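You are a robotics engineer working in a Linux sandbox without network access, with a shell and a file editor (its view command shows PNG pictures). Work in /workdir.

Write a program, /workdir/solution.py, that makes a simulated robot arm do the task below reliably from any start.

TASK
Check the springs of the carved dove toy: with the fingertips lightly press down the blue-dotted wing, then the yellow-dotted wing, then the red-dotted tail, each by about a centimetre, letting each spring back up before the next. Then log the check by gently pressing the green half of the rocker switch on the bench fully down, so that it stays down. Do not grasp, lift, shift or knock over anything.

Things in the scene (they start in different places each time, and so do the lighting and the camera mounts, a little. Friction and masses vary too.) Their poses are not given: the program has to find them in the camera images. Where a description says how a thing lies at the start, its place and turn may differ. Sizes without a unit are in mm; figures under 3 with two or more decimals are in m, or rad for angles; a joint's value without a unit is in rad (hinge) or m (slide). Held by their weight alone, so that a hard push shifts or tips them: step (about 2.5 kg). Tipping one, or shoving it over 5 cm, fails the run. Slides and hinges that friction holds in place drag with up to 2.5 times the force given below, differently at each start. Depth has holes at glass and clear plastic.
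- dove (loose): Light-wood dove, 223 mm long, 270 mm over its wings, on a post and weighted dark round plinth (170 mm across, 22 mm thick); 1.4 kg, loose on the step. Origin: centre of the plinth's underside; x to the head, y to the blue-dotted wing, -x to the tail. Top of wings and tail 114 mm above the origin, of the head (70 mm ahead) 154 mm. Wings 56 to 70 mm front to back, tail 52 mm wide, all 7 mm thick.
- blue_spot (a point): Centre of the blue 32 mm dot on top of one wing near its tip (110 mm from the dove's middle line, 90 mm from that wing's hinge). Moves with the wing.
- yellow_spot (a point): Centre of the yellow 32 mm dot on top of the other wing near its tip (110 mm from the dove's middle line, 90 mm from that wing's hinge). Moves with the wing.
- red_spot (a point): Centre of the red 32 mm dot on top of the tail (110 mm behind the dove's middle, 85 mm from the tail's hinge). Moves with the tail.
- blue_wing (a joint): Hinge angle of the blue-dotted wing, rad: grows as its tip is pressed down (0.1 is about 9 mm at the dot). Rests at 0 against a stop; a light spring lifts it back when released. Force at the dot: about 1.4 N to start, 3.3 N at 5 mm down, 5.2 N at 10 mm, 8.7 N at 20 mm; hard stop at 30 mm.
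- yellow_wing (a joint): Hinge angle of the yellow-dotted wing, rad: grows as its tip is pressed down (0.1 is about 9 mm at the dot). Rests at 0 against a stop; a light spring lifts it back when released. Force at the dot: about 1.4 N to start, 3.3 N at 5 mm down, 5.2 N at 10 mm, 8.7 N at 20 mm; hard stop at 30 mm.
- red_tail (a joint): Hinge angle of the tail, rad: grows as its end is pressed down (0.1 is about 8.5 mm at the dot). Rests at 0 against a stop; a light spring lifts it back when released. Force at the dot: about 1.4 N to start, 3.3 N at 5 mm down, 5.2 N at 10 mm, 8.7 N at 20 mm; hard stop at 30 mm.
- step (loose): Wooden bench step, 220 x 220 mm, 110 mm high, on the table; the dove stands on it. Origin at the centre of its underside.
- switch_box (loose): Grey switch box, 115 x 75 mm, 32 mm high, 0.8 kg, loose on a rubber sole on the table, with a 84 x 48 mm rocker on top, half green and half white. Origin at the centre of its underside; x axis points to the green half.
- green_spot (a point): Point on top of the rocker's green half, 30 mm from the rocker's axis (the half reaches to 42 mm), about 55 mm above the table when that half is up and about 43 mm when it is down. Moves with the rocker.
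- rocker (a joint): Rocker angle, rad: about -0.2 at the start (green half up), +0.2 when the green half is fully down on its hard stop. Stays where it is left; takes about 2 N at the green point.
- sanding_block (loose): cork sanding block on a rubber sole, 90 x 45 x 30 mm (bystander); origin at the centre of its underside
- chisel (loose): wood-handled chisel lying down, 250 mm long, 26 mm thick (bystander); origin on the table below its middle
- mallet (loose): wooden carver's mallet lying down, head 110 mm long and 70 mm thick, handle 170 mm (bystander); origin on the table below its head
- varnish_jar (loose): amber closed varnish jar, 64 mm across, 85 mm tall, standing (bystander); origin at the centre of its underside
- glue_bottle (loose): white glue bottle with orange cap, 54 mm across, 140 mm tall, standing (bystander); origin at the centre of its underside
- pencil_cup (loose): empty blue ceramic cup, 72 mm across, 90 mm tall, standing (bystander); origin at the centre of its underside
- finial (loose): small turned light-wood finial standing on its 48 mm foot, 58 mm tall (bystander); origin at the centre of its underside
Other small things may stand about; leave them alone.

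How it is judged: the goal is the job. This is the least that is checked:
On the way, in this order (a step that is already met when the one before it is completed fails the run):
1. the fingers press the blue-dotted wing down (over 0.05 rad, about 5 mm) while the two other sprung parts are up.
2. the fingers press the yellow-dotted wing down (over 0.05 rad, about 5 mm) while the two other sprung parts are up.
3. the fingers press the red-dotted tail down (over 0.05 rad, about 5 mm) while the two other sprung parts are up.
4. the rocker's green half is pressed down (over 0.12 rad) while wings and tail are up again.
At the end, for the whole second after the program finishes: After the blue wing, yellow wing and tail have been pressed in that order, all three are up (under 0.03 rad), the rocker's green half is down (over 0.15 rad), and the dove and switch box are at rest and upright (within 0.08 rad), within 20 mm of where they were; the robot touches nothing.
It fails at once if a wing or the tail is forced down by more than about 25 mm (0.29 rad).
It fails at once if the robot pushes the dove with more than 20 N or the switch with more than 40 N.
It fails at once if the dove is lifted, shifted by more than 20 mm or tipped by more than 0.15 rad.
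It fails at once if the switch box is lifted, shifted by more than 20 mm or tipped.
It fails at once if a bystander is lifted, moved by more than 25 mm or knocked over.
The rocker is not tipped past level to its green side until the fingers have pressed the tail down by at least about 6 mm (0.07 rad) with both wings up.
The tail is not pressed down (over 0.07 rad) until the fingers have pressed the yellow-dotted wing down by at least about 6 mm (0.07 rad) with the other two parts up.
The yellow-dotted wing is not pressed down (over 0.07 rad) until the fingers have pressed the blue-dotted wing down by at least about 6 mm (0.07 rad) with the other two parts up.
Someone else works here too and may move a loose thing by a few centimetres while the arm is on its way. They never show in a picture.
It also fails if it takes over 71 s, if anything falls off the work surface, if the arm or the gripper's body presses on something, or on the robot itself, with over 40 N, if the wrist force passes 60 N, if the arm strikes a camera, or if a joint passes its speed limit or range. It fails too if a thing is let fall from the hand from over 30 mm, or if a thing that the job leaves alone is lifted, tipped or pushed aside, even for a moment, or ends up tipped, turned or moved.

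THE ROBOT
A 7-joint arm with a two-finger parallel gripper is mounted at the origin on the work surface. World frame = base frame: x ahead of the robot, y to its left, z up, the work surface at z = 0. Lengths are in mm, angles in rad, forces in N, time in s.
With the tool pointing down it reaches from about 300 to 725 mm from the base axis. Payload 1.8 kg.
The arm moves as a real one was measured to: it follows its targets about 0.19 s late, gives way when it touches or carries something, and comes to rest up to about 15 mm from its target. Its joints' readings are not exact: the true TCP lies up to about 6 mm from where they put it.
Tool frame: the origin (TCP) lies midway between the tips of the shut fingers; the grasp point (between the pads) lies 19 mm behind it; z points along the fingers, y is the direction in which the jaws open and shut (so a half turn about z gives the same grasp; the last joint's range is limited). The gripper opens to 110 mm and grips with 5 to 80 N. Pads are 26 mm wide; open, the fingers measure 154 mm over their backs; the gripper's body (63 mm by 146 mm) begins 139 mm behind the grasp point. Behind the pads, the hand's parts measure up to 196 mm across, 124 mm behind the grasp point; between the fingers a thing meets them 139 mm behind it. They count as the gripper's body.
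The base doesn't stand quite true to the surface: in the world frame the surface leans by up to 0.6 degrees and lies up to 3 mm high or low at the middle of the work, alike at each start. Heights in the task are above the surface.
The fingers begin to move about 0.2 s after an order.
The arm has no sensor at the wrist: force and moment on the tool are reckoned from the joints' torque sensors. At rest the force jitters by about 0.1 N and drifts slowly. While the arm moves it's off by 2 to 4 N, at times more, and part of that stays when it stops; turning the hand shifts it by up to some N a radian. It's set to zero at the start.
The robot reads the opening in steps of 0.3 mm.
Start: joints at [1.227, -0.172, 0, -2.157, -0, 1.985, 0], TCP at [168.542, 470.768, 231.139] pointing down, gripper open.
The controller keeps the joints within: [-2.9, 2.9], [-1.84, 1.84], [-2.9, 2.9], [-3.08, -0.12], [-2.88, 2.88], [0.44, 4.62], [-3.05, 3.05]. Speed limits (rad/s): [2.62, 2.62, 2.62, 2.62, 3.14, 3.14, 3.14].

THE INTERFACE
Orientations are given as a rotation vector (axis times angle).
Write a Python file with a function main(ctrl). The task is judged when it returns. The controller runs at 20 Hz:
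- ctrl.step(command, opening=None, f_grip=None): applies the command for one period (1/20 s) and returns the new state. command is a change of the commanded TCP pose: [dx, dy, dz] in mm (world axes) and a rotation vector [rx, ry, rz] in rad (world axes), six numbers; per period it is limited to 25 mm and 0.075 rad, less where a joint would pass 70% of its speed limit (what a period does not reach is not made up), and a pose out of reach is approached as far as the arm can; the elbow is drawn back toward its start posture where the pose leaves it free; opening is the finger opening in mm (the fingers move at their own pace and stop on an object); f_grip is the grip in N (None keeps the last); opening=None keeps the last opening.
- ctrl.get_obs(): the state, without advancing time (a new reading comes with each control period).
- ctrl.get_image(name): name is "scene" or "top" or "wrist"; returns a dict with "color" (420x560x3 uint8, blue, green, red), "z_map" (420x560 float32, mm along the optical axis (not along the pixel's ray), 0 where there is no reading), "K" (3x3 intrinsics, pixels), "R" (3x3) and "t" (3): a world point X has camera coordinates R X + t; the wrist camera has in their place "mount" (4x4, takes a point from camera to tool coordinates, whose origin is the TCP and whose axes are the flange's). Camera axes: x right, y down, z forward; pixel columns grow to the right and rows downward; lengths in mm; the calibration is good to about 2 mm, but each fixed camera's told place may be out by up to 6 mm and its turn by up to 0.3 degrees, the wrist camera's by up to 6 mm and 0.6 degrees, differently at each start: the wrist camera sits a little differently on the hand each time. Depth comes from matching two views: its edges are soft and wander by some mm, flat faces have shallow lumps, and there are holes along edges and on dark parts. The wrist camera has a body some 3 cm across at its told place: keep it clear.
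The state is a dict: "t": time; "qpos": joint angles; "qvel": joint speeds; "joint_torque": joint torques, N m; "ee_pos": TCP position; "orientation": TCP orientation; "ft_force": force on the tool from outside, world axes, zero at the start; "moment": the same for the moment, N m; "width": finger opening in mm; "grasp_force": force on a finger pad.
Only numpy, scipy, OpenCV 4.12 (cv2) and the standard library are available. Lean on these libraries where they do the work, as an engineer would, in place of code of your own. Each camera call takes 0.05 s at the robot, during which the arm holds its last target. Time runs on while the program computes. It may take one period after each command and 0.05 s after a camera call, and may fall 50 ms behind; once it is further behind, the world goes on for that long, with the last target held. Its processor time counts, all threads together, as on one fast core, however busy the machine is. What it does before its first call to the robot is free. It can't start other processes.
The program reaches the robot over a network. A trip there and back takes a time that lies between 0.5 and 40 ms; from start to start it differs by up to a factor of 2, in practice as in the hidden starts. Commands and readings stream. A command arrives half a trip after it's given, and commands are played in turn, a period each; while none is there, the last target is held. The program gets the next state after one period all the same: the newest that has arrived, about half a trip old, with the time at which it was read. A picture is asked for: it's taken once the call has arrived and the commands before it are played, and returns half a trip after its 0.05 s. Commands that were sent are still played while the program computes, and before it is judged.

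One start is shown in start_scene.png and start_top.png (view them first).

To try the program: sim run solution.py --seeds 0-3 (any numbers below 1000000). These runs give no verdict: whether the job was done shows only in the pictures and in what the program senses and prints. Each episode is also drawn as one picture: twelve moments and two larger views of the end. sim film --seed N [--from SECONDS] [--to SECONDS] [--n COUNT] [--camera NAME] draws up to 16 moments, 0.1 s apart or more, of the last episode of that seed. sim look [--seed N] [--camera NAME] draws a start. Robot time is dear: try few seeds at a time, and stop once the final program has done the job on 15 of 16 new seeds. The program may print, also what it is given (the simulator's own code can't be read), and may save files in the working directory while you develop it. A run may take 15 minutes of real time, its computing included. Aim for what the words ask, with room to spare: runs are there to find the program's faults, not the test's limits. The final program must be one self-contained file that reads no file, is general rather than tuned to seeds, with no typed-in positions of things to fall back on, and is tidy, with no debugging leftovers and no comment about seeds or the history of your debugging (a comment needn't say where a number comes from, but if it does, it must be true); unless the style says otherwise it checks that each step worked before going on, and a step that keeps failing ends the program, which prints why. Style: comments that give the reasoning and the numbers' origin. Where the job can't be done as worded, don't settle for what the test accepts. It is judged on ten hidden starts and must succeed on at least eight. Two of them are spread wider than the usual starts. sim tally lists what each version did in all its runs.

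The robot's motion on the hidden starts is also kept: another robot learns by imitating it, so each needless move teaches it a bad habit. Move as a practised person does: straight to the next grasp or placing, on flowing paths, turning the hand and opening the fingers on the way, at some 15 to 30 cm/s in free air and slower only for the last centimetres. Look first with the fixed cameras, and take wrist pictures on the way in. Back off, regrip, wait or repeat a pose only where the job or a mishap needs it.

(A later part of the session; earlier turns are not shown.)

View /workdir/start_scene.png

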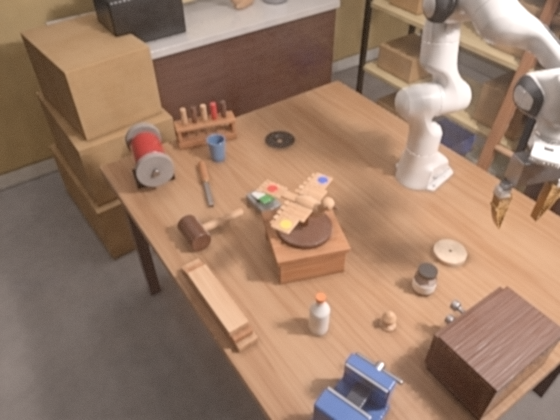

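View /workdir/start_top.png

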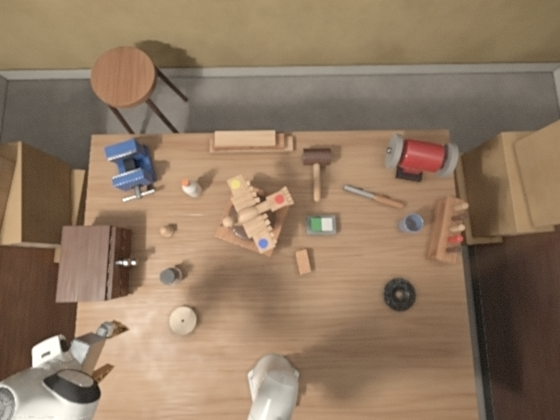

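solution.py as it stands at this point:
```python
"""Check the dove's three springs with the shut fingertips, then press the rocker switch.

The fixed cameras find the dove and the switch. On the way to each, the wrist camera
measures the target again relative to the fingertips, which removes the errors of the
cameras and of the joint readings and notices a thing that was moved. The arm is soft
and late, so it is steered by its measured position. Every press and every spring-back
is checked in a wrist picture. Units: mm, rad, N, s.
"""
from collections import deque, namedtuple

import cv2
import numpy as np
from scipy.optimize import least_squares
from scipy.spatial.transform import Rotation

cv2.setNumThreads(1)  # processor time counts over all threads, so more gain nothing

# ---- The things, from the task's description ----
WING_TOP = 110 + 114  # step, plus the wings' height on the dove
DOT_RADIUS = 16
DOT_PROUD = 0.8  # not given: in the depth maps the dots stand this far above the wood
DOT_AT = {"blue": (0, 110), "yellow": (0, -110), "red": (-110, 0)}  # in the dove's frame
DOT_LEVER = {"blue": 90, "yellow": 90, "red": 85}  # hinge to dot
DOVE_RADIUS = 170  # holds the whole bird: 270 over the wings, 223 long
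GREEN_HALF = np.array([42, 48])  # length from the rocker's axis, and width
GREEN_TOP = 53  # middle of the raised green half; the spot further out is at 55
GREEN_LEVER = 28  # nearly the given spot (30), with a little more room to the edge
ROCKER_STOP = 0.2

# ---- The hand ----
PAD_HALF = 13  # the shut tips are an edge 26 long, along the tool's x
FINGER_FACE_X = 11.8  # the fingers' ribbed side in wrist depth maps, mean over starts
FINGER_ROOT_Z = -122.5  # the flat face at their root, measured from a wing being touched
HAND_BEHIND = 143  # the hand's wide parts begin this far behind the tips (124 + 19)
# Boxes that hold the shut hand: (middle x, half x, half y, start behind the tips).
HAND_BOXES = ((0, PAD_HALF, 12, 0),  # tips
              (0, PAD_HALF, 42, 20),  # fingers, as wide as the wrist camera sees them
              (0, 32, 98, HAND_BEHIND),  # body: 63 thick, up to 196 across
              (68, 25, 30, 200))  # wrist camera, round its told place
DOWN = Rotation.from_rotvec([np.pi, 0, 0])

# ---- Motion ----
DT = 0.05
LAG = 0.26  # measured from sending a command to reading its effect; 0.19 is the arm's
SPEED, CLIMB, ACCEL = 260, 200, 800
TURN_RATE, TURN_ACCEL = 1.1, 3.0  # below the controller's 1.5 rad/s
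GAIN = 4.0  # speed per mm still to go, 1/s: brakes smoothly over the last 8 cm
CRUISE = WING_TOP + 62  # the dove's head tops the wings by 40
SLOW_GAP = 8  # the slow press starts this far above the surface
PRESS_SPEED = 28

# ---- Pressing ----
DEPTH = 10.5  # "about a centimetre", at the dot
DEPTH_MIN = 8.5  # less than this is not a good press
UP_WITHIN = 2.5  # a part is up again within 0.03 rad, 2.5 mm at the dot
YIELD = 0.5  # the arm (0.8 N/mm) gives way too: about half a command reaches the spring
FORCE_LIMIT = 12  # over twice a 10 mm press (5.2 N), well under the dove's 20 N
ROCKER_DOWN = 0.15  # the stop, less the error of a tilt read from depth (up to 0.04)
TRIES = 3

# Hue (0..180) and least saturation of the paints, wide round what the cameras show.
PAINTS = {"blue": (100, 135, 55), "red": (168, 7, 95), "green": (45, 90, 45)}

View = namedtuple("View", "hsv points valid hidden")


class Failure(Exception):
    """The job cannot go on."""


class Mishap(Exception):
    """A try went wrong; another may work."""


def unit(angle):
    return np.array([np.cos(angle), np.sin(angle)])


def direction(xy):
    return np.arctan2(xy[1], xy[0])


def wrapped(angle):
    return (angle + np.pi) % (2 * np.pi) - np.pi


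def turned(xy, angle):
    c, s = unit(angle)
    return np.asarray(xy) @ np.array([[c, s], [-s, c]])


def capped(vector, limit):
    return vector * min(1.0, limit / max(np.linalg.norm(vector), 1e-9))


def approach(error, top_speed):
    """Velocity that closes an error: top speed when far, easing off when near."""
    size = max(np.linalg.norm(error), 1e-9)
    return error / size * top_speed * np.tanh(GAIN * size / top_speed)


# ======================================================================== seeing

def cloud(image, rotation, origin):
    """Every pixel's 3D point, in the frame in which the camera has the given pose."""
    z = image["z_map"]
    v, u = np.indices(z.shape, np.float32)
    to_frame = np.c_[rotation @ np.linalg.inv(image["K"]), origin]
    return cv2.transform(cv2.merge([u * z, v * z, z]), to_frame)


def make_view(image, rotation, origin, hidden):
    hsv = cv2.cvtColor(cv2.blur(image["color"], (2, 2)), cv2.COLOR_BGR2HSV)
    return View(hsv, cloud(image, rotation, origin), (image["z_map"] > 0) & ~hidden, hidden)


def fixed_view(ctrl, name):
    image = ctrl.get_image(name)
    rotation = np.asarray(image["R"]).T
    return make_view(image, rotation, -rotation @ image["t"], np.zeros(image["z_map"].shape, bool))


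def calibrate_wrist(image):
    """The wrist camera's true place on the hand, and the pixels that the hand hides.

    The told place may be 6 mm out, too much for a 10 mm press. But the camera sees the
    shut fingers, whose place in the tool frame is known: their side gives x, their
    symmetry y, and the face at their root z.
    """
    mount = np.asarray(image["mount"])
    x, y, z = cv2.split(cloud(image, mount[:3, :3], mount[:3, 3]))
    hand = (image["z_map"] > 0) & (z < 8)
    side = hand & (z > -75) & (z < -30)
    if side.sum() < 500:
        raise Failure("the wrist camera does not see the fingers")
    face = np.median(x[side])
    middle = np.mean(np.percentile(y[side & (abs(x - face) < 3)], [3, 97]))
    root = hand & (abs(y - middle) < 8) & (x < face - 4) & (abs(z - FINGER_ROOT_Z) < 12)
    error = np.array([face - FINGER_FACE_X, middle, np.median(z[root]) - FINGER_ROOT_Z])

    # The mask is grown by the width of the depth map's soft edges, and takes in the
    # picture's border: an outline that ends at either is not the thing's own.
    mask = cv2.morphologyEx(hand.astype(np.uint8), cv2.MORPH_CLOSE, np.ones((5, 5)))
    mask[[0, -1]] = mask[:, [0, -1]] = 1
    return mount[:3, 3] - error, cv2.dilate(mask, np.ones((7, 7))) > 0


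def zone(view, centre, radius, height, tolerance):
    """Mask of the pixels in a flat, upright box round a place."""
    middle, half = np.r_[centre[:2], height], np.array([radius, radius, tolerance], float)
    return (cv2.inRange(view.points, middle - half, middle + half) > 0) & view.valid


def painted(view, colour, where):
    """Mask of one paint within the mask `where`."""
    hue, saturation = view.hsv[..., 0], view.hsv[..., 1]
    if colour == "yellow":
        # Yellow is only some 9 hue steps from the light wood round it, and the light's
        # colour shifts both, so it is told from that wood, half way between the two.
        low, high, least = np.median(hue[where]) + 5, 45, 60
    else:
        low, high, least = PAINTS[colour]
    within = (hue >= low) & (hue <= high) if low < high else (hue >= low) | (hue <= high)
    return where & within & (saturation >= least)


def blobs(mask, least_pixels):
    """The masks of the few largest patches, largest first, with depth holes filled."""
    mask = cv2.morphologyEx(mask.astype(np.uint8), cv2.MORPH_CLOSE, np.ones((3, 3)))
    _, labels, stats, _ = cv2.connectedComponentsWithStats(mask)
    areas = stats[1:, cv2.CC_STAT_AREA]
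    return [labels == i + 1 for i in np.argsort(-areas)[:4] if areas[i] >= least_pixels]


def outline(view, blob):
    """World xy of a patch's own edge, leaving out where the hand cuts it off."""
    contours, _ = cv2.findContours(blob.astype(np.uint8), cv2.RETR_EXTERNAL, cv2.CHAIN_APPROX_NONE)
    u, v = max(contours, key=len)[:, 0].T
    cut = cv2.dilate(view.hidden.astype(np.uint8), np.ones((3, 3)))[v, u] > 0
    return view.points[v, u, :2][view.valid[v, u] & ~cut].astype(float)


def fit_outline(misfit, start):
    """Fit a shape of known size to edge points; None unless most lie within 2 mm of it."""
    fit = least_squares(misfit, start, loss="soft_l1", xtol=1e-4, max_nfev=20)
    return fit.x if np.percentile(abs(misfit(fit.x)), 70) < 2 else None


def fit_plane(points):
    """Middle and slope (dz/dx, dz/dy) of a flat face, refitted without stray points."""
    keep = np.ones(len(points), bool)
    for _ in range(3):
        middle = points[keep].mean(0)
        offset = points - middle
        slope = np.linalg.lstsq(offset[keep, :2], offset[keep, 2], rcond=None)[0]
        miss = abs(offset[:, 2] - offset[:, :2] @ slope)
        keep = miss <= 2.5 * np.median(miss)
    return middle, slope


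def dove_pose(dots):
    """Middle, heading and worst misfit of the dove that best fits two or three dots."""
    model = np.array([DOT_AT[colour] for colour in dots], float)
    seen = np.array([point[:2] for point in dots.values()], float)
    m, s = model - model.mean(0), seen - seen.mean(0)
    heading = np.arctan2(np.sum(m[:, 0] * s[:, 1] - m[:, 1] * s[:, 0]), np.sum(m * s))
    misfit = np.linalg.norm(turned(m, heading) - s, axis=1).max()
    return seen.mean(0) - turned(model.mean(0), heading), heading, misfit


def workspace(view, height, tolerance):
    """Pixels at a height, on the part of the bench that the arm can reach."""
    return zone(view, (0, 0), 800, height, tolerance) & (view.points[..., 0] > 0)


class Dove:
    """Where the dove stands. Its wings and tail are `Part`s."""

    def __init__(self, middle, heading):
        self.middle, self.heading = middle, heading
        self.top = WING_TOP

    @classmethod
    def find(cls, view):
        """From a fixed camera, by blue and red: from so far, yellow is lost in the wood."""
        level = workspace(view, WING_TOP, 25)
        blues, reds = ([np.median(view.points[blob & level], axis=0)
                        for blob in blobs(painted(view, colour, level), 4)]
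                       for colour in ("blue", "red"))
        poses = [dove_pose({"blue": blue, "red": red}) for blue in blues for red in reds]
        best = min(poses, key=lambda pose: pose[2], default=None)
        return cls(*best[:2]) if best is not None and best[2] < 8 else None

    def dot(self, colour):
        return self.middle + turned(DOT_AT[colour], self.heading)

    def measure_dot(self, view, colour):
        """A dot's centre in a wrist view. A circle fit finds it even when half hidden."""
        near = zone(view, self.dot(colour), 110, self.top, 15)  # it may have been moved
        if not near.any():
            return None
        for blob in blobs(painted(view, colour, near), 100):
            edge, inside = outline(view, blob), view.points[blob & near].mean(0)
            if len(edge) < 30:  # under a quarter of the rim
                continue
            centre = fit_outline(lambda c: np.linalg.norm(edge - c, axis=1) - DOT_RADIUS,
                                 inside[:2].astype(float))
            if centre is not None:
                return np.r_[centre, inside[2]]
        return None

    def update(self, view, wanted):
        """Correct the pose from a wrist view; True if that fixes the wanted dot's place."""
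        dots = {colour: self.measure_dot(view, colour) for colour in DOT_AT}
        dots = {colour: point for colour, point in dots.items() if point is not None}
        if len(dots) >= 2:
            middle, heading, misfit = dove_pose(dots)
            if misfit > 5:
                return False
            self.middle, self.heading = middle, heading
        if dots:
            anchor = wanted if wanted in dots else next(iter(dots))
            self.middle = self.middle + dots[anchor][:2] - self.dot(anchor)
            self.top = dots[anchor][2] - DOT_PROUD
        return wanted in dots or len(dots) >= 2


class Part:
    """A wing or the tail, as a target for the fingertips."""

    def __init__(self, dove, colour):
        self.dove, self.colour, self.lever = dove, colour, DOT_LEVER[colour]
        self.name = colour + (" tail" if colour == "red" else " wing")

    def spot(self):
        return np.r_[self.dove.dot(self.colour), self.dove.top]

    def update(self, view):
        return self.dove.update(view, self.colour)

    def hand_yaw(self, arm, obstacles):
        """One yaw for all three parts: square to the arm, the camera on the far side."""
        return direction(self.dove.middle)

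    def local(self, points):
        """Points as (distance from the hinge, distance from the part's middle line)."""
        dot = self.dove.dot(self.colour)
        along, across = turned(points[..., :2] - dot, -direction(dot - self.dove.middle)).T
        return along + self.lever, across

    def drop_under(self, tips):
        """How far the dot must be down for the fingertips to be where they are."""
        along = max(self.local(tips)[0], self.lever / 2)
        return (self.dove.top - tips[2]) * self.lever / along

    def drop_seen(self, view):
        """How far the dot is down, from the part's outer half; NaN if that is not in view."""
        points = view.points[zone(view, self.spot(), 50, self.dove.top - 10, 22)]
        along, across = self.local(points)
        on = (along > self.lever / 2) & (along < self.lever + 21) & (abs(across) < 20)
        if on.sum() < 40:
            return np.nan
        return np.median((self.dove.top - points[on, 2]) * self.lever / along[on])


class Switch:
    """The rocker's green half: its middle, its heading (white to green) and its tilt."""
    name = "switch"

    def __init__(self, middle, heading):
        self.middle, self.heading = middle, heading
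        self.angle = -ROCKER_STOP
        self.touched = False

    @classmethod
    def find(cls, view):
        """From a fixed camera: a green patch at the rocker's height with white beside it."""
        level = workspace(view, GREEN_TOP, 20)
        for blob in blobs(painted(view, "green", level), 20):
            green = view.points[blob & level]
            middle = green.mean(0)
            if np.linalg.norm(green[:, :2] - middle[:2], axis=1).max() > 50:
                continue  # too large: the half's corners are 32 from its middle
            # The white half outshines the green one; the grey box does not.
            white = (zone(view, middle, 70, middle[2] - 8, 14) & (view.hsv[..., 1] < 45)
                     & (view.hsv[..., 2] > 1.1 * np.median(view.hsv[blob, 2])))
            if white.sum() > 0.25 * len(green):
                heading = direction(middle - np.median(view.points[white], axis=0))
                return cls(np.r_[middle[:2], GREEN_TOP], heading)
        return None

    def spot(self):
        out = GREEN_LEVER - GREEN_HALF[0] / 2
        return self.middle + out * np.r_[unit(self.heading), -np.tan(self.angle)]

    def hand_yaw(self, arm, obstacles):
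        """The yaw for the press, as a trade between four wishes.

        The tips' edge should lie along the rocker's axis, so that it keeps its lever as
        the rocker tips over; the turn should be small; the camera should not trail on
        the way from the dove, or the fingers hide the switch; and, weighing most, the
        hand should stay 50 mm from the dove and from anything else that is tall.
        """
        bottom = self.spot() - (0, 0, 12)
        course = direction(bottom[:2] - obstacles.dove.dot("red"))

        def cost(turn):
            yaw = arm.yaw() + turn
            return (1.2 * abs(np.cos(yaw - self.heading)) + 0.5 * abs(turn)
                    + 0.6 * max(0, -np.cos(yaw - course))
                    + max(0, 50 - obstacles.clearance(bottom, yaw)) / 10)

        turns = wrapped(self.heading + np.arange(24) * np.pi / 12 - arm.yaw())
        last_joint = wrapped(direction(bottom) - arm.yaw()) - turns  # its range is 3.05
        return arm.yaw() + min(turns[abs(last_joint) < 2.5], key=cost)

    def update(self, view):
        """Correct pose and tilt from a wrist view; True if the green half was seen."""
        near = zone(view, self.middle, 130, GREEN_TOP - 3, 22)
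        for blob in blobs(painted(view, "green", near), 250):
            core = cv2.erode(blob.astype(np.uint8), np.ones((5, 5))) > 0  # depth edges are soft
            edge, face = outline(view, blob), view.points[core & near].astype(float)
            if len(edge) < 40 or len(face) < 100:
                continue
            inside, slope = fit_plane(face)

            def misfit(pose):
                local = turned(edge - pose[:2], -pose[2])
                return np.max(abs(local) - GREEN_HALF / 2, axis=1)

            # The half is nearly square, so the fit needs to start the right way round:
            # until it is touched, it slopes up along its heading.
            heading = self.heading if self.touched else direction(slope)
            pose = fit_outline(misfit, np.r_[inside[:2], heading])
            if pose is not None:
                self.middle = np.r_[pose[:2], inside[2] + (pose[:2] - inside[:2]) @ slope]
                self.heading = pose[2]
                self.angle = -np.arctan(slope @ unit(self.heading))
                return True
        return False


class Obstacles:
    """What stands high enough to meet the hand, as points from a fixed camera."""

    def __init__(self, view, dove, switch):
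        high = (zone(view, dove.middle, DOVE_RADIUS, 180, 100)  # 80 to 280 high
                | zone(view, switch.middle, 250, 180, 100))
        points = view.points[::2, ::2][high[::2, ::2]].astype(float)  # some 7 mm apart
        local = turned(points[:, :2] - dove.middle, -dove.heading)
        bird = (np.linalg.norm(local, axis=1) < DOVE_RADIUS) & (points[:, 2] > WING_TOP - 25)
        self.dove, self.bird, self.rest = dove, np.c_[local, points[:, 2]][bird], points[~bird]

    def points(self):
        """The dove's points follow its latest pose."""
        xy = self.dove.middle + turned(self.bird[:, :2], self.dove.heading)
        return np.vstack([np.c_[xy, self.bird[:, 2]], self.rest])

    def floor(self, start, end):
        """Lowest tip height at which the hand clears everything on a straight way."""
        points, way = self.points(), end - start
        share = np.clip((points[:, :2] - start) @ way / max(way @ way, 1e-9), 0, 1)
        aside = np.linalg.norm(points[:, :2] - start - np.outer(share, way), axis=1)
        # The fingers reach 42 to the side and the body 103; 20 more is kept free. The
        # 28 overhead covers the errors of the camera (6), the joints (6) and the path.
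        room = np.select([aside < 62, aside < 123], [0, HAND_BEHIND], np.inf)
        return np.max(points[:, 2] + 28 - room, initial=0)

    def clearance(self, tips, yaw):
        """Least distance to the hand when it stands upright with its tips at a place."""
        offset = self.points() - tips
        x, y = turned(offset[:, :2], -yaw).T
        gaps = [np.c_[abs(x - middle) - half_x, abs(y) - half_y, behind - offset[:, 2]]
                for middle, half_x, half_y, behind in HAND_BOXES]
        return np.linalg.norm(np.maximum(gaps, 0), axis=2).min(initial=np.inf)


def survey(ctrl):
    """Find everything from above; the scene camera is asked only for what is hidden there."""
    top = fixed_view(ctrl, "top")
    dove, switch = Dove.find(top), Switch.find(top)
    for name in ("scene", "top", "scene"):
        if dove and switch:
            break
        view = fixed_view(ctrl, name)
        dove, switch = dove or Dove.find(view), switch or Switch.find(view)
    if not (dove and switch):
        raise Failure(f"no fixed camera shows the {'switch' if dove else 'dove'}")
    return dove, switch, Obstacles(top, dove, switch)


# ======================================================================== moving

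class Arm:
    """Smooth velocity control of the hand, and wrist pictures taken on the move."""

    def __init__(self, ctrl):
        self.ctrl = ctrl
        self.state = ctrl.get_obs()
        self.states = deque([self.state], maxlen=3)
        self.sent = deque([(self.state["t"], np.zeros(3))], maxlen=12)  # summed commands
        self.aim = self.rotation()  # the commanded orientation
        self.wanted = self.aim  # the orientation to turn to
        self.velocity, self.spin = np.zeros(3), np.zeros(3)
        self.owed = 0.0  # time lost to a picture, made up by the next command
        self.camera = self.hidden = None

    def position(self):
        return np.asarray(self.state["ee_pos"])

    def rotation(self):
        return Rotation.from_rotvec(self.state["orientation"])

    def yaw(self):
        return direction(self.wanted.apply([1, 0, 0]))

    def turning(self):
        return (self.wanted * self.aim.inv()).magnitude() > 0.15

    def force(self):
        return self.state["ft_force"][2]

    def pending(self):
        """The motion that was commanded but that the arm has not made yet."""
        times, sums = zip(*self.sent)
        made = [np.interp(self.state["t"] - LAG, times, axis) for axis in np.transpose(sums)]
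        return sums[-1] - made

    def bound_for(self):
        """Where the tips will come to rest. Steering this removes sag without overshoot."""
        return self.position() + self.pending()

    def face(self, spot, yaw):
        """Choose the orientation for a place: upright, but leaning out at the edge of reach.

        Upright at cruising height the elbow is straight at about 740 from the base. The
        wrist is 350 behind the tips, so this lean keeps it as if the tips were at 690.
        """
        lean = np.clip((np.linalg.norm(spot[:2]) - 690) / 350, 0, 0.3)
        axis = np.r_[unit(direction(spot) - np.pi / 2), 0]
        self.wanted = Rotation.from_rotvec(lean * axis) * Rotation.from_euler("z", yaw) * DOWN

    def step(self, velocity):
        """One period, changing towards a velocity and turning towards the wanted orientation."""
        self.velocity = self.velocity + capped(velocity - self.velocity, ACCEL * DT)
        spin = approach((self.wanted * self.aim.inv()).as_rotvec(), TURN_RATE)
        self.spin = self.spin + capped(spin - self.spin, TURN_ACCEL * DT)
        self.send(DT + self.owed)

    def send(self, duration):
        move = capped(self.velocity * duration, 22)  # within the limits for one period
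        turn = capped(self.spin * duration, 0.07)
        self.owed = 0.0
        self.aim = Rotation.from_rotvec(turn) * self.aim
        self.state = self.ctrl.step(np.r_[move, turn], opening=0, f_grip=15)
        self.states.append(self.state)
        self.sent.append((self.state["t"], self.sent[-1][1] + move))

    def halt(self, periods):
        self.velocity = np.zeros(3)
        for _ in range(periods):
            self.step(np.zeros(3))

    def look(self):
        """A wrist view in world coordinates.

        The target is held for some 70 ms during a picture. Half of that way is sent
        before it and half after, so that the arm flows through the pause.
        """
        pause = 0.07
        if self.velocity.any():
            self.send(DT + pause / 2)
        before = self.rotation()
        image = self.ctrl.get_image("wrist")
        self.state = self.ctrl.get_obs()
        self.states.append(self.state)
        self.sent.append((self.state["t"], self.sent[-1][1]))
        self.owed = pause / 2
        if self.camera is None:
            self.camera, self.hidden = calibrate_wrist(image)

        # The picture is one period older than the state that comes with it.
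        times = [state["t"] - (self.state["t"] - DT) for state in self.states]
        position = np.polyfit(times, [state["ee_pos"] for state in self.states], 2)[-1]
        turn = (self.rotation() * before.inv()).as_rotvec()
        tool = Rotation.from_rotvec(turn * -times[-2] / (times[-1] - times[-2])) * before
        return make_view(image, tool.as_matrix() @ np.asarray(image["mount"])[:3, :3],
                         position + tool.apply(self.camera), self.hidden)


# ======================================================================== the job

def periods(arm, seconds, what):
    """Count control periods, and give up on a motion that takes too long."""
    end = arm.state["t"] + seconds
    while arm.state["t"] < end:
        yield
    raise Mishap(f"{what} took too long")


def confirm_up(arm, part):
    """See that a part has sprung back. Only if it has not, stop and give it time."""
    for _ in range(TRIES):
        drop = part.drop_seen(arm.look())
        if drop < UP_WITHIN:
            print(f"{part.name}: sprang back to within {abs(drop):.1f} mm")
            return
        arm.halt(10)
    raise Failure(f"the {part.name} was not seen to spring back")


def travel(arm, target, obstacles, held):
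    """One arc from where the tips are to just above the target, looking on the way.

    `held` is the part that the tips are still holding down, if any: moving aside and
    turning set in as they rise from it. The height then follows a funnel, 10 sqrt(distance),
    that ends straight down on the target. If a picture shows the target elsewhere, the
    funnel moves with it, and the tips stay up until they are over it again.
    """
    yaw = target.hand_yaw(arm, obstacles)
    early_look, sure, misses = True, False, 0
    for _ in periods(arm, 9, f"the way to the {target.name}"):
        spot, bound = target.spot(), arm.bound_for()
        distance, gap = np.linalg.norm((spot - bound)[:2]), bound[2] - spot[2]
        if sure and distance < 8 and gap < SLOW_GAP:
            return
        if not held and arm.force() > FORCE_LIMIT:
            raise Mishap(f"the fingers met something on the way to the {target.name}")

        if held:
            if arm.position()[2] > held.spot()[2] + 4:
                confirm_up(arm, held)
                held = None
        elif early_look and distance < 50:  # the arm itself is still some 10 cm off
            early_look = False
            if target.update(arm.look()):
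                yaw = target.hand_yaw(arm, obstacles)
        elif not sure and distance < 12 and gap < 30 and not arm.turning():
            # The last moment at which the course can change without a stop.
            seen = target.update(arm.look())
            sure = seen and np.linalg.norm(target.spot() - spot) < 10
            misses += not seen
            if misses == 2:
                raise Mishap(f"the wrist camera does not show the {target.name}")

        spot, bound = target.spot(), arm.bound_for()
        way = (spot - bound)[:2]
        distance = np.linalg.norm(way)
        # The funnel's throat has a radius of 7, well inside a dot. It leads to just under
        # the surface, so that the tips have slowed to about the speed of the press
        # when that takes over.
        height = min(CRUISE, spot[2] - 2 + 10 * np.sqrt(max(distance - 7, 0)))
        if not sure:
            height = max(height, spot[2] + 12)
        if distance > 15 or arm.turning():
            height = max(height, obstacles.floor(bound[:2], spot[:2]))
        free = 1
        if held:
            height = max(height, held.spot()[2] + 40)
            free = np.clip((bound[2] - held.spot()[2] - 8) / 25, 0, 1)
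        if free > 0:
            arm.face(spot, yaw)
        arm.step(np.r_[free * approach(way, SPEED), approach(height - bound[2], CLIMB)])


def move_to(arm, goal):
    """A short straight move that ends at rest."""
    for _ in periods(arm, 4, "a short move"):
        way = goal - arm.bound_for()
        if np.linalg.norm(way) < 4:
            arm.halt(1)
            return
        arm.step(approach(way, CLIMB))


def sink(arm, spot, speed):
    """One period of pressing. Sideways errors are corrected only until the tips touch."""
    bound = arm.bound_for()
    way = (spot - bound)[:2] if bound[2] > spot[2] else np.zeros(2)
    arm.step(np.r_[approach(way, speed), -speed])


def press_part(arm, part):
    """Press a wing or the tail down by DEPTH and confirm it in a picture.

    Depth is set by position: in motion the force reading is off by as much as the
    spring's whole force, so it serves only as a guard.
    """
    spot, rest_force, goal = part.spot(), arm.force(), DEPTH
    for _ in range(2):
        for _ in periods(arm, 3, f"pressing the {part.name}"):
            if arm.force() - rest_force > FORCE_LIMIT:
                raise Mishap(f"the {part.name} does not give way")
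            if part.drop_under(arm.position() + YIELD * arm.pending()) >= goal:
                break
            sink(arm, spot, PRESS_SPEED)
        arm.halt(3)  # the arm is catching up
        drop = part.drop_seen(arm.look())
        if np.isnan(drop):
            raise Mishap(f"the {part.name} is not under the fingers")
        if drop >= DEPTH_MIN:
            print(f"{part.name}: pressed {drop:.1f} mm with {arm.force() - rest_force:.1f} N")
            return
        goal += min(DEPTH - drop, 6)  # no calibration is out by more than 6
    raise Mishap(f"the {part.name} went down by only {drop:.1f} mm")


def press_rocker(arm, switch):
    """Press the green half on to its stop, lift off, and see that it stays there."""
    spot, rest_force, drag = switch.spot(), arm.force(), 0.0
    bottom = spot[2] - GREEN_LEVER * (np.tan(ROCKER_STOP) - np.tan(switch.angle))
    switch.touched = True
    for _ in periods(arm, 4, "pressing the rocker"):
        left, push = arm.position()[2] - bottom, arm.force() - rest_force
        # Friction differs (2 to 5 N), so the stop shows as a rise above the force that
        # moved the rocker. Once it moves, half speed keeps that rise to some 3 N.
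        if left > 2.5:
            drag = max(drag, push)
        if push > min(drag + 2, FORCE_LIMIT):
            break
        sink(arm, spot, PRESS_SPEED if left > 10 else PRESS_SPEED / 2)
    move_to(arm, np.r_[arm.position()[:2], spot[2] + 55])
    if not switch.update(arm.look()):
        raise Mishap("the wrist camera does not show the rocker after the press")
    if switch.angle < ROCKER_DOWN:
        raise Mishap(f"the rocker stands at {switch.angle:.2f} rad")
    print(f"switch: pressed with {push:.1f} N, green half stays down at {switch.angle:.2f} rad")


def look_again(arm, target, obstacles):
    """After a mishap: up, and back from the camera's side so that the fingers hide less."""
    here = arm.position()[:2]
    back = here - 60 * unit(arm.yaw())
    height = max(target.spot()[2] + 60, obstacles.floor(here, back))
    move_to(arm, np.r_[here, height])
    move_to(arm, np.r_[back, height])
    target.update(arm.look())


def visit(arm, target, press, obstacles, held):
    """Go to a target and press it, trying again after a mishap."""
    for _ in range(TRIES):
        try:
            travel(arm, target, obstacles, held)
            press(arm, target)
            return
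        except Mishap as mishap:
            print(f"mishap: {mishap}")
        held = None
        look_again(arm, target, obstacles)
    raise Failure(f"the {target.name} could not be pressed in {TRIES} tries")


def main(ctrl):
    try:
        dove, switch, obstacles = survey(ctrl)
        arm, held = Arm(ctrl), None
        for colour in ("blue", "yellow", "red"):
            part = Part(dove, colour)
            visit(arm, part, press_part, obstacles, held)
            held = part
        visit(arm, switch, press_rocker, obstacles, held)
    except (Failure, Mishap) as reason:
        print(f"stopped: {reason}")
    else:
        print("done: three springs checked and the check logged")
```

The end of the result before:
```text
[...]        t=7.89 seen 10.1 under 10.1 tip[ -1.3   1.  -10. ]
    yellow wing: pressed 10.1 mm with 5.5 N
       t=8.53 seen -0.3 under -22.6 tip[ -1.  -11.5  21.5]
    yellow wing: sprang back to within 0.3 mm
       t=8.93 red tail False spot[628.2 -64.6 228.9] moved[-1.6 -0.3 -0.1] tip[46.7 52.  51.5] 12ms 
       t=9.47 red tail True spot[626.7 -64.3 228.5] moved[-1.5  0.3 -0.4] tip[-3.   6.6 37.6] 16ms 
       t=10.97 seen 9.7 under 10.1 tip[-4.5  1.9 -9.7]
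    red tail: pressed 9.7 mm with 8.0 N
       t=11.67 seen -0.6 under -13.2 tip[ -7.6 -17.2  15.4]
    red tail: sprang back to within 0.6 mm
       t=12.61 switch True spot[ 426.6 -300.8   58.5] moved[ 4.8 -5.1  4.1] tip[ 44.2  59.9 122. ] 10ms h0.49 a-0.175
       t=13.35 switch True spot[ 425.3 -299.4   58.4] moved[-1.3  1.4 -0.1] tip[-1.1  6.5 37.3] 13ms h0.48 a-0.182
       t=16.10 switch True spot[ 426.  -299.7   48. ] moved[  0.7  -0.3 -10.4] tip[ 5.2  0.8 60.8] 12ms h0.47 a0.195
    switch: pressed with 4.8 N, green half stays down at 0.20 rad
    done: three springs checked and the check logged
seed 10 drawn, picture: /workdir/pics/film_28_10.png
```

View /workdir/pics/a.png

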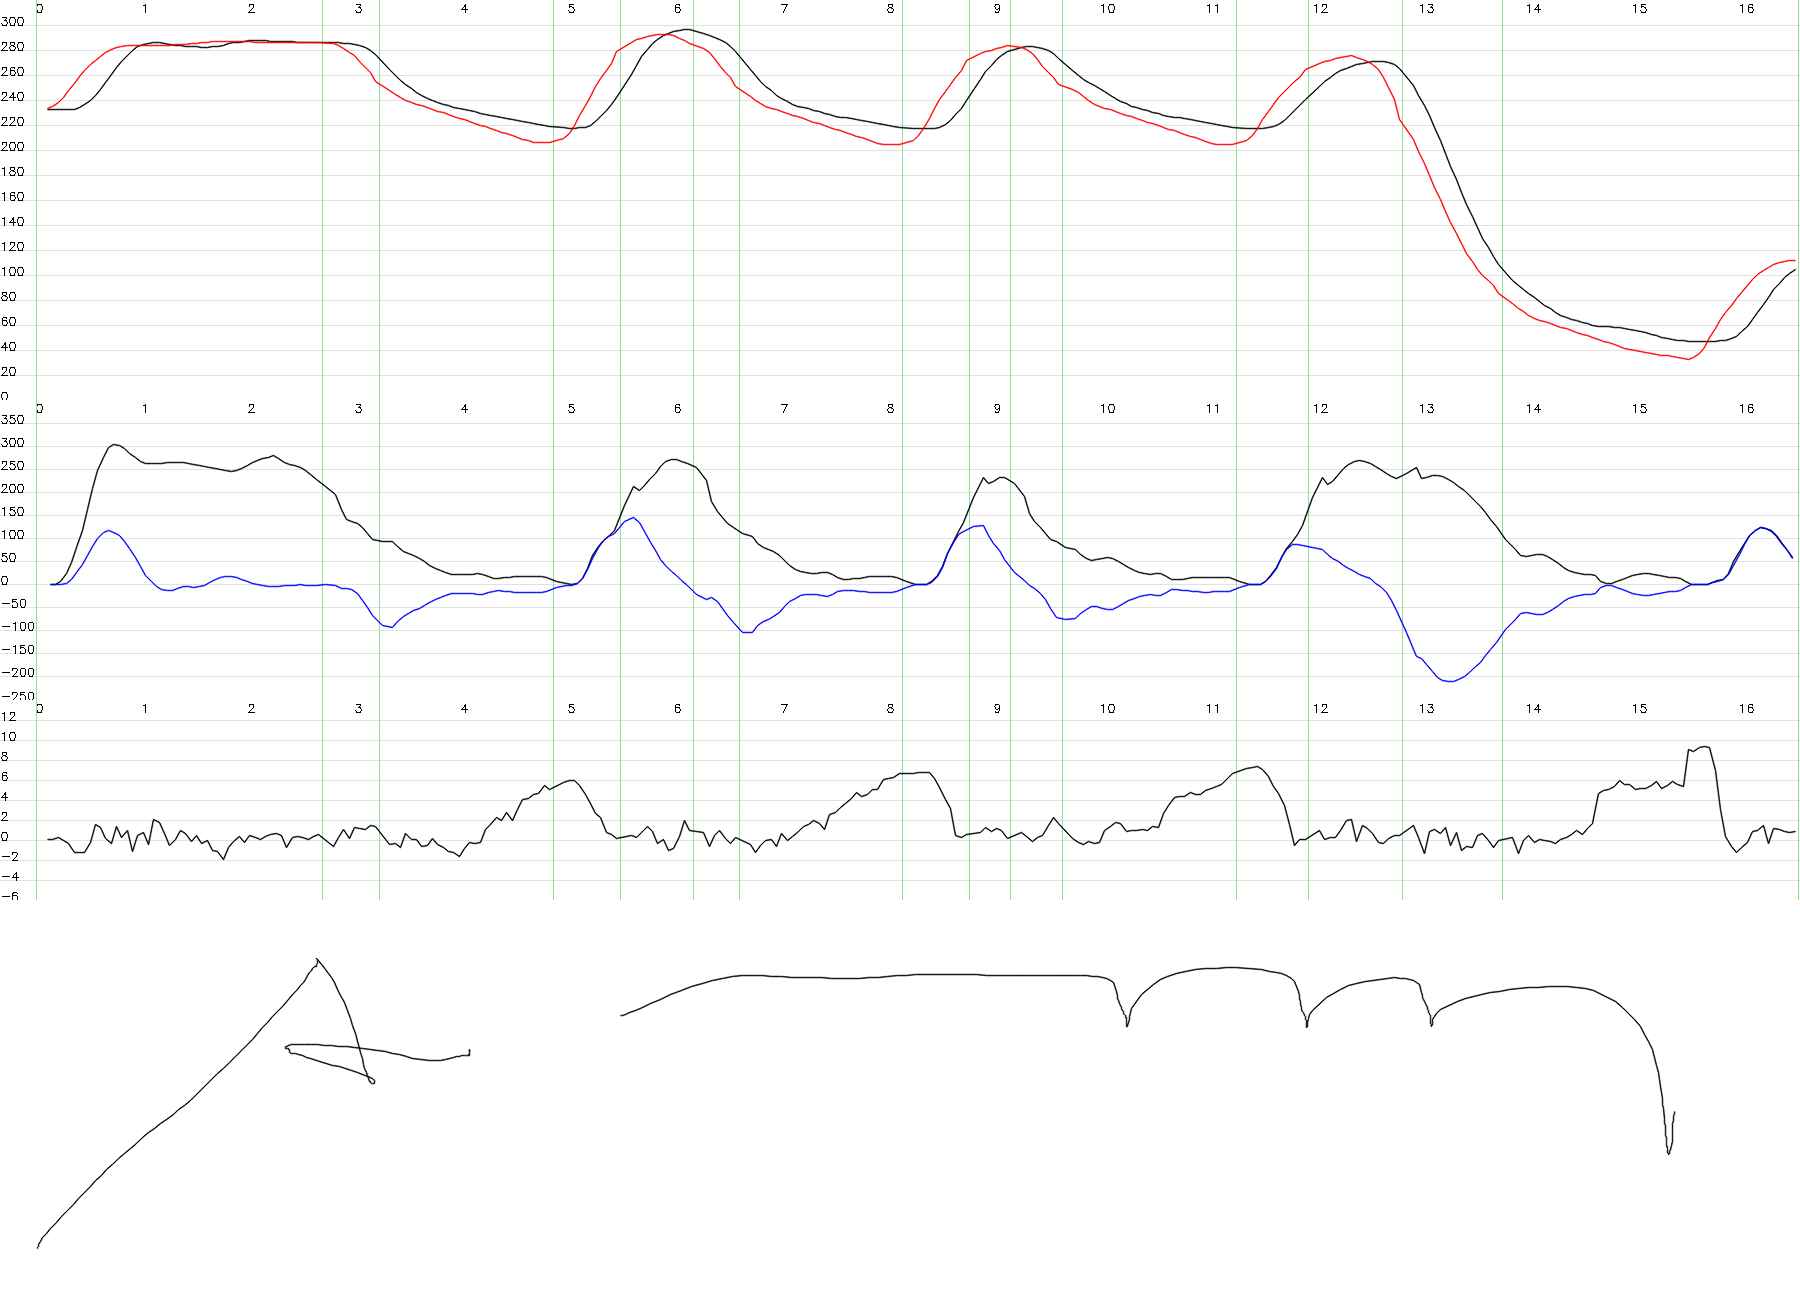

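```bash
cd /workdir; python3 - <<'E'
import pickle,cv2,numpy as np
ims=[]
for s,ks in((3,(6,7,8,9)),(1,(13,14,15,16)),(1,(17,18,20,22)),(10,(9,10,11,12))):
    log,imgs=pickle.load(open(f'data/r{s}.pkl','rb'))
    for k in ks: ims.append(cv2.resize(imgs[k][2]['color'],None,fx=.85,fy=.85))
cv2.imwrite('pics/a.png',np.vstack([np.hstack(ims[i*4:i*4+4]) for i in range(4)]))
E
```

View /workdir/pics/a.png

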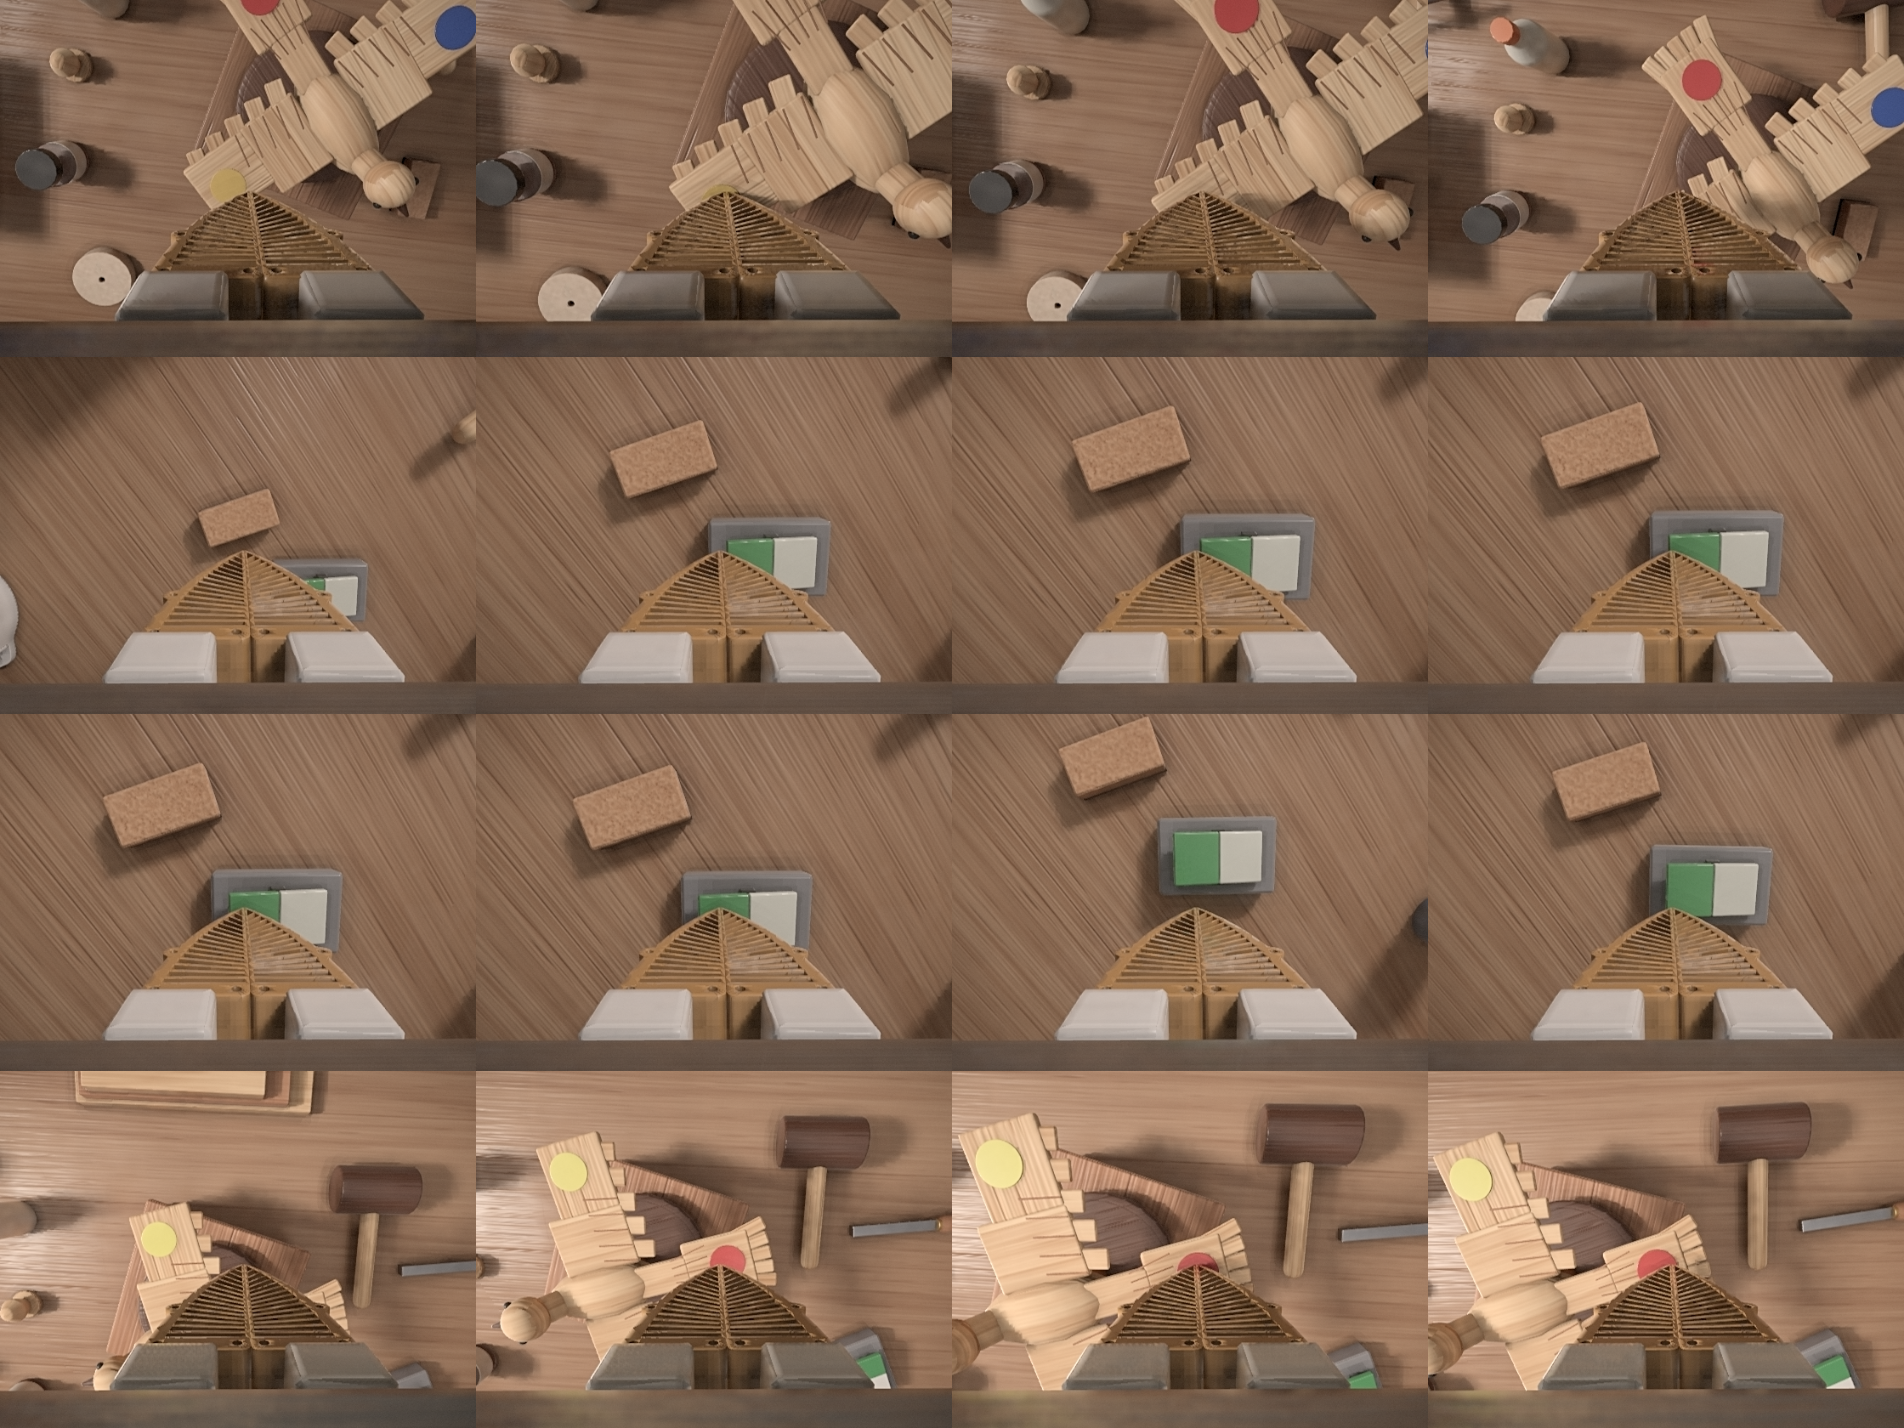

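```bash
cd /workdir; python3 - <<'E'
s=open('solution.py').read()
def rep(a,b):
    global s
    assert s.count(a)==1,a
    s=s.replace(a,b)
a=s.index('''    def update(self, view):
        """Correct pose and tilt''');b=s.index('class Obstacles')
s=s[:a]+'''    def update(self, view):
        """Correct pose and tilt from a wrist view; True if the rocker was seen.

        The fingers hide much of the green half, so both halves are fitted together.
        """
        near = zone(view, self.middle, 150, GREEN_TOP - 5, 22)
        for green in blobs(painted(view, "green", near), 100):
            halves = [green] + blobs(white_beside(view, green & near), 100)[:1]
            # The edges are left out of the face: depth is soft there, and the sides show.
            core = cv2.erode(np.any(halves, axis=0).astype(np.uint8), np.ones((7, 7))) > 0
            face = view.points[core & near].astype(float)
            edges = [outline(view, half) for half in halves]
            if len(face) < 300 or len(np.vstack(edges)) < 60:
                continue

            def misfit(pose):
                local = np.vstack([turned(edge - pose[:2], -pose[2]) + (i * HALF_SIZE[0], 0)
                                   for i, edge in enumerate(edges)])
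                return np.max(abs(local) - HALF_SIZE / 2, axis=1)

            # Start from the known heading; failing that, the box may have been turned.
            inside = [view.points[half & near, :2].mean(0, dtype=float) for half in halves]
            headings = [self.heading] + [direction(inside[0] - white) for white in inside[1:]]
            for heading in headings:
                pose = fit_outline(misfit, np.r_[inside[0], heading])
                if pose is not None:
                    origin, slope = fit_plane(face)
                    self.middle = np.r_[pose[:2], origin[2] + (pose[:2] - origin[:2]) @ slope]
                    self.heading = pose[2]
                    self.angle = -np.arctan(slope @ unit(self.heading))
                    return True
        return False


'''+s[b:]
s=s.replace("GREEN_HALF = np.array([42, 48])  # length from the rocker's axis, and width","HALF_SIZE = np.array([42, 48])  # of the rocker's halves: length from the axis, and width").replace("GREEN_HALF","HALF_SIZE")
rep("        self.touched = False\n","")
rep("    switch.touched = True\n","")
rep('''            # The white half outshines the green one; the grey box does not.
            white = (zone(view, middle, 70, middle[2] - 8, 14) & (view.hsv[..., 1] < 45)
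                     & (view.hsv[..., 2] > 1.1 * np.median(view.hsv[blob, 2])))
''','''            white = white_beside(view, blob & level)
''')
rep('''def blobs(''','''def white_beside(view, green):
    """Mask of the rocker's white half. It outshines the green one; the grey box does not."""
    middle = view.points[green].mean(0)
    return (zone(view, middle, 85, middle[2], 22) & (view.hsv[..., 1] < 45)
            & (view.hsv[..., 2] > 1.15 * np.median(view.hsv[green, 2])))


def blobs(''')
rep('''UP_WITHIN = 2.5  # a part is up again within 0.03 rad, 2.5 mm at the dot''','''UP_WITHIN = 3.5  # up again: a third of the press, as a look on the move may be out by 2''')
a=s.index('def confirm_up');b=s.index('def travel')
s=s[:a]+'''def move_to(arm, goal):
    """A short straight move that ends at rest."""
    for _ in periods(arm, 4, "a short move"):
        way = goal - arm.bound_for()
        if np.linalg.norm(way) < 4:
            arm.halt(1)
            return
        arm.step(approach(way, CLIMB))


def stand_back(arm, target, obstacles):
    """After a mishap: up, and to where the target lies clear of the fingers in the picture."""
    here, spot = arm.bound_for(), target.spot()
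    back = spot[:2] - 50 * unit(arm.yaw())
    height = max(spot[2] + 60, obstacles.floor(here[:2], back))
    if here[2] < height - 10:
        move_to(arm, np.r_[here[:2], height])
    move_to(arm, np.r_[back, height])
    arm.halt(4)


def confirm_up(arm, part, obstacles):
    """See that a part has sprung back. Only if in doubt, stop for a better view."""
    for doubts in range(TRIES):
        if doubts:
            stand_back(arm, part, obstacles)
        view = arm.look()
        if doubts:
            part.dove.update(view, part.colour, heights=False)
        drop = part.drop_seen(view)
        if drop < UP_WITHIN:
            print(f"{part.name}: sprang back to within {abs(drop):.1f} mm")
            return
    raise Failure(f"the {part.name} was not seen to spring back")


'''.replace('''        view = arm.look()
        if doubts:
            part.dove.update(view, part.colour, heights=False)
        drop = part.drop_seen(view)
''','''        drop = part.drop_seen(arm.look())
''')+s[b:]
a=s.rindex('def move_to');b=s.index('def sink');s=s[:a]+s[b:]
a=s.index('def look_again');b=s.index('def visit');s=s[:a]+s[b:]
rep("        look_again(arm, target, obstacles)\n","        stand_back(arm, target, obstacles)\n        target.update(arm.look())\n")
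rep('''            if arm.position()[2] > held.spot()[2] + 4:
                confirm_up(arm, held)
''','''            if arm.position()[2] > held.spot()[2]:  # the picture comes some 10 mm higher
                confirm_up(arm, held, obstacles)
''')
open('solution.py','w').write(s)
E
cat > dev/replay.py <<'E'
import pickle,cv2,numpy as np,sys,time
sys.path.insert(0,'.')
import solution as S
from scipy.spatial.transform import Rotation as Rot
np.set_printoptions(precision=1,suppress=True,linewidth=220)
def views(s):
    log,imgs=pickle.load(open(f'data/r{s}.pkl','rb'))
    class C: get_image=staticmethod(lambda n:imgs[0][2])
    d,w,ob=S.survey(C);cam,hid=S.calibrate_wrist(imgs[1][2]);out=[]
    for n,_,im,b in imgs[1:]:
        st=[log[n-2][1],log[n-1][1],b];tt=[o['t']-b['t']+.05 for o in st]
        if tt[1]==tt[2]: continue
        co=np.polyfit(tt,[o['ee_pos'] for o in st],2);p=co[-1]
        R0,R1=Rot.from_rotvec(st[1]['orientation']),Rot.from_rotvec(b['orientation']);R=Rot.from_rotvec((R1*R0.inv()).as_rotvec()*-tt[1]/(tt[2]-tt[1]))*R0
        out.append((p,co[-2],tt[2]-tt[1],S.make_view(im,R.as_matrix()@im['mount'][:3,:3],p+R.apply(cam),hid)))
    return d,w,ob,out
if __name__=='__main__':
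  for s in sys.argv[1:]:
    d,w,ob,vs=views(s);print('seed',s,w.middle,round(float(w.heading),2))
    for k,(p,v,dt,view) in enumerate(vs):
        if np.linalg.norm((p-w.middle)[:2])<130:
            t=time.process_time();r=w.update(view)
            print(' ',k,r,w.spot(),'h%.2f a%.3f'%(w.heading,w.angle),p-w.spot(),'dt %.3f'%dt,'%.0fms'%(1000*(time.process_time()-t)))
E
python3 dev/replay.py 0 1 6 8 10 12 13
```

```text
seed 0 [ 629.8 -263.2   53. ] 0.67
  12 True [ 636.7 -263.2   60. ] h0.72 a-0.189 [-25.7  76.6 107.2] dt 0.083 13ms
  13 True [ 633.7 -262.4   59.5] h0.70 a-0.190 [ 4.4  6.  38.7] dt 0.083 12ms
  14 True [ 635.8 -263.6   48.5] h0.68 a0.196 [11.3  0.6 60.9] dt 0.083 15ms
seed 1 [ 382.3 -221.4   53. ] 2.56
  12 True [ 386.7 -232.4   59.5] h2.55 a-0.171 [-13.   99.5 113.7] dt 0.083 14ms
  13 True [ 386.1 -232.6   58.1] h2.56 a-0.171 [-9.9 23.4 40.5] dt 0.083 16ms
  14 True [ 386.  -232.2   57.8] h2.55 a-0.169 [-10.8  15.8  16. ] dt 0.083 15ms
  15 True [ 385.3 -232.    57.5] h2.56 a-0.170 [-7.4 10.1 17. ] dt 0.075 14ms
  16 True [ 385.4 -232.2   57.6] h2.56 a-0.168 [ 1.2  6.2 21.1] dt 0.083 16ms
  17 True [ 385.1 -232.2   57.9] h2.56 a-0.172 [ 6.8  4.9 20.8] dt 0.075 13ms
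  18 True [ 385.7 -232.3   57.6] h2.56 a-0.167 [ 6.1  5.9 16.4] dt 0.083 12ms
  19 True [ 383.1 -233.9   57.3] h2.58 a-0.171 [-19.1 -35.9  59.2] dt 0.083 12ms
  20 True [ 382.8 -234.3   57.2] h2.59 a-0.170 [-20.1 -36.9  59.6] dt 0.158 12ms
  21 True [ 384.5 -232.7   57.6] h2.57 a-0.171 [-15.7  -6.8  45.5] dt 0.083 14ms
  22 True [ 384.8 -232.1   47.2] h2.55 a0.213 [ 0.2 -1.7 60.3] dt 0.083 15ms
seed 6 [ 481.5 -246.4   53. ] -0.25
  12 True [ 492.7 -250.    58.8] h-0.29 a-0.205 [ -8.7  88.3 204.3] dt 0.083 12ms
  13 True [ 492.  -248.7   58.4] h-0.30 a-0.205 [-1.5  1.7 46.3] dt 0.083 14ms
  14 True [ 491.9 -248.8   47.5] h-0.31 a0.186 [ 5.8  0.3 58.4] dt 0.083 17ms
seed 8 [ 398.  -325.8   53. ] -1.53
  12 False [ 398.3 -332.8   54.4] h-1.53 a-0.200 [ 30.   82.3 514.9] dt 0.075 11ms
  13 True [ 400.2 -332.9   57.2] h-1.52 a-0.191 [-6.1 -9.4 50.9] dt 0.083 14ms
  14 True [ 400.5 -332.7   57.5] h-1.52 a-0.191 [ -5.7 -10.   34.3] dt 0.083 14ms
  15 True [ 400.6 -333.1   47.9] h-1.51 a0.181 [ 3.6 -2.  58. ] dt 0.083 13ms
seed 10 [ 415.6 -298.8   53. ] 0.45
  12 True [ 426.4 -300.8   58.6] h0.47 a-0.182 [ 52.6  67.4 130.4] dt 0.092 11ms
  13 True [ 426.  -300.7   58.4] h0.45 a-0.184 [-1.6  9.6 42.1] dt 0.092 12ms
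  14 True [ 426.  -299.6   48. ] h0.44 a0.195 [ 5.6  0.6 59.3] dt 0.100 13ms
seed 12 [ 675.  -138.3   53. ] 0.29
  12 False [ 681.7 -136.3   54.4] h0.29 a-0.200 [-38.8  75.6 113.7] dt 0.092 2ms
  13 True [ 686.1 -141.8   60.4] h0.35 a-0.192 [-7.4 16.1 38.7] dt 0.092 14ms
  14 True [ 685.8 -142.4   48.8] h0.35 a0.200 [10.2  2.9 61.2] dt 0.100 14ms
seed 13 [ 469.5 -203.4   53. ] 1.6
  12 True [ 473.5 -212.8   57.7] h1.56 a-0.167 [ 18.6  93.3 446.8] dt 0.083 11ms
  13 True [ 471.3 -205.    57.6] h1.55 a-0.164 [-1.8 -9.3 43.5] dt 0.083 13ms
  14 True [ 471.8 -204.    46.6] h1.54 a0.216 [ 3.6 -1.8 57.7] dt 0.075 14ms
```

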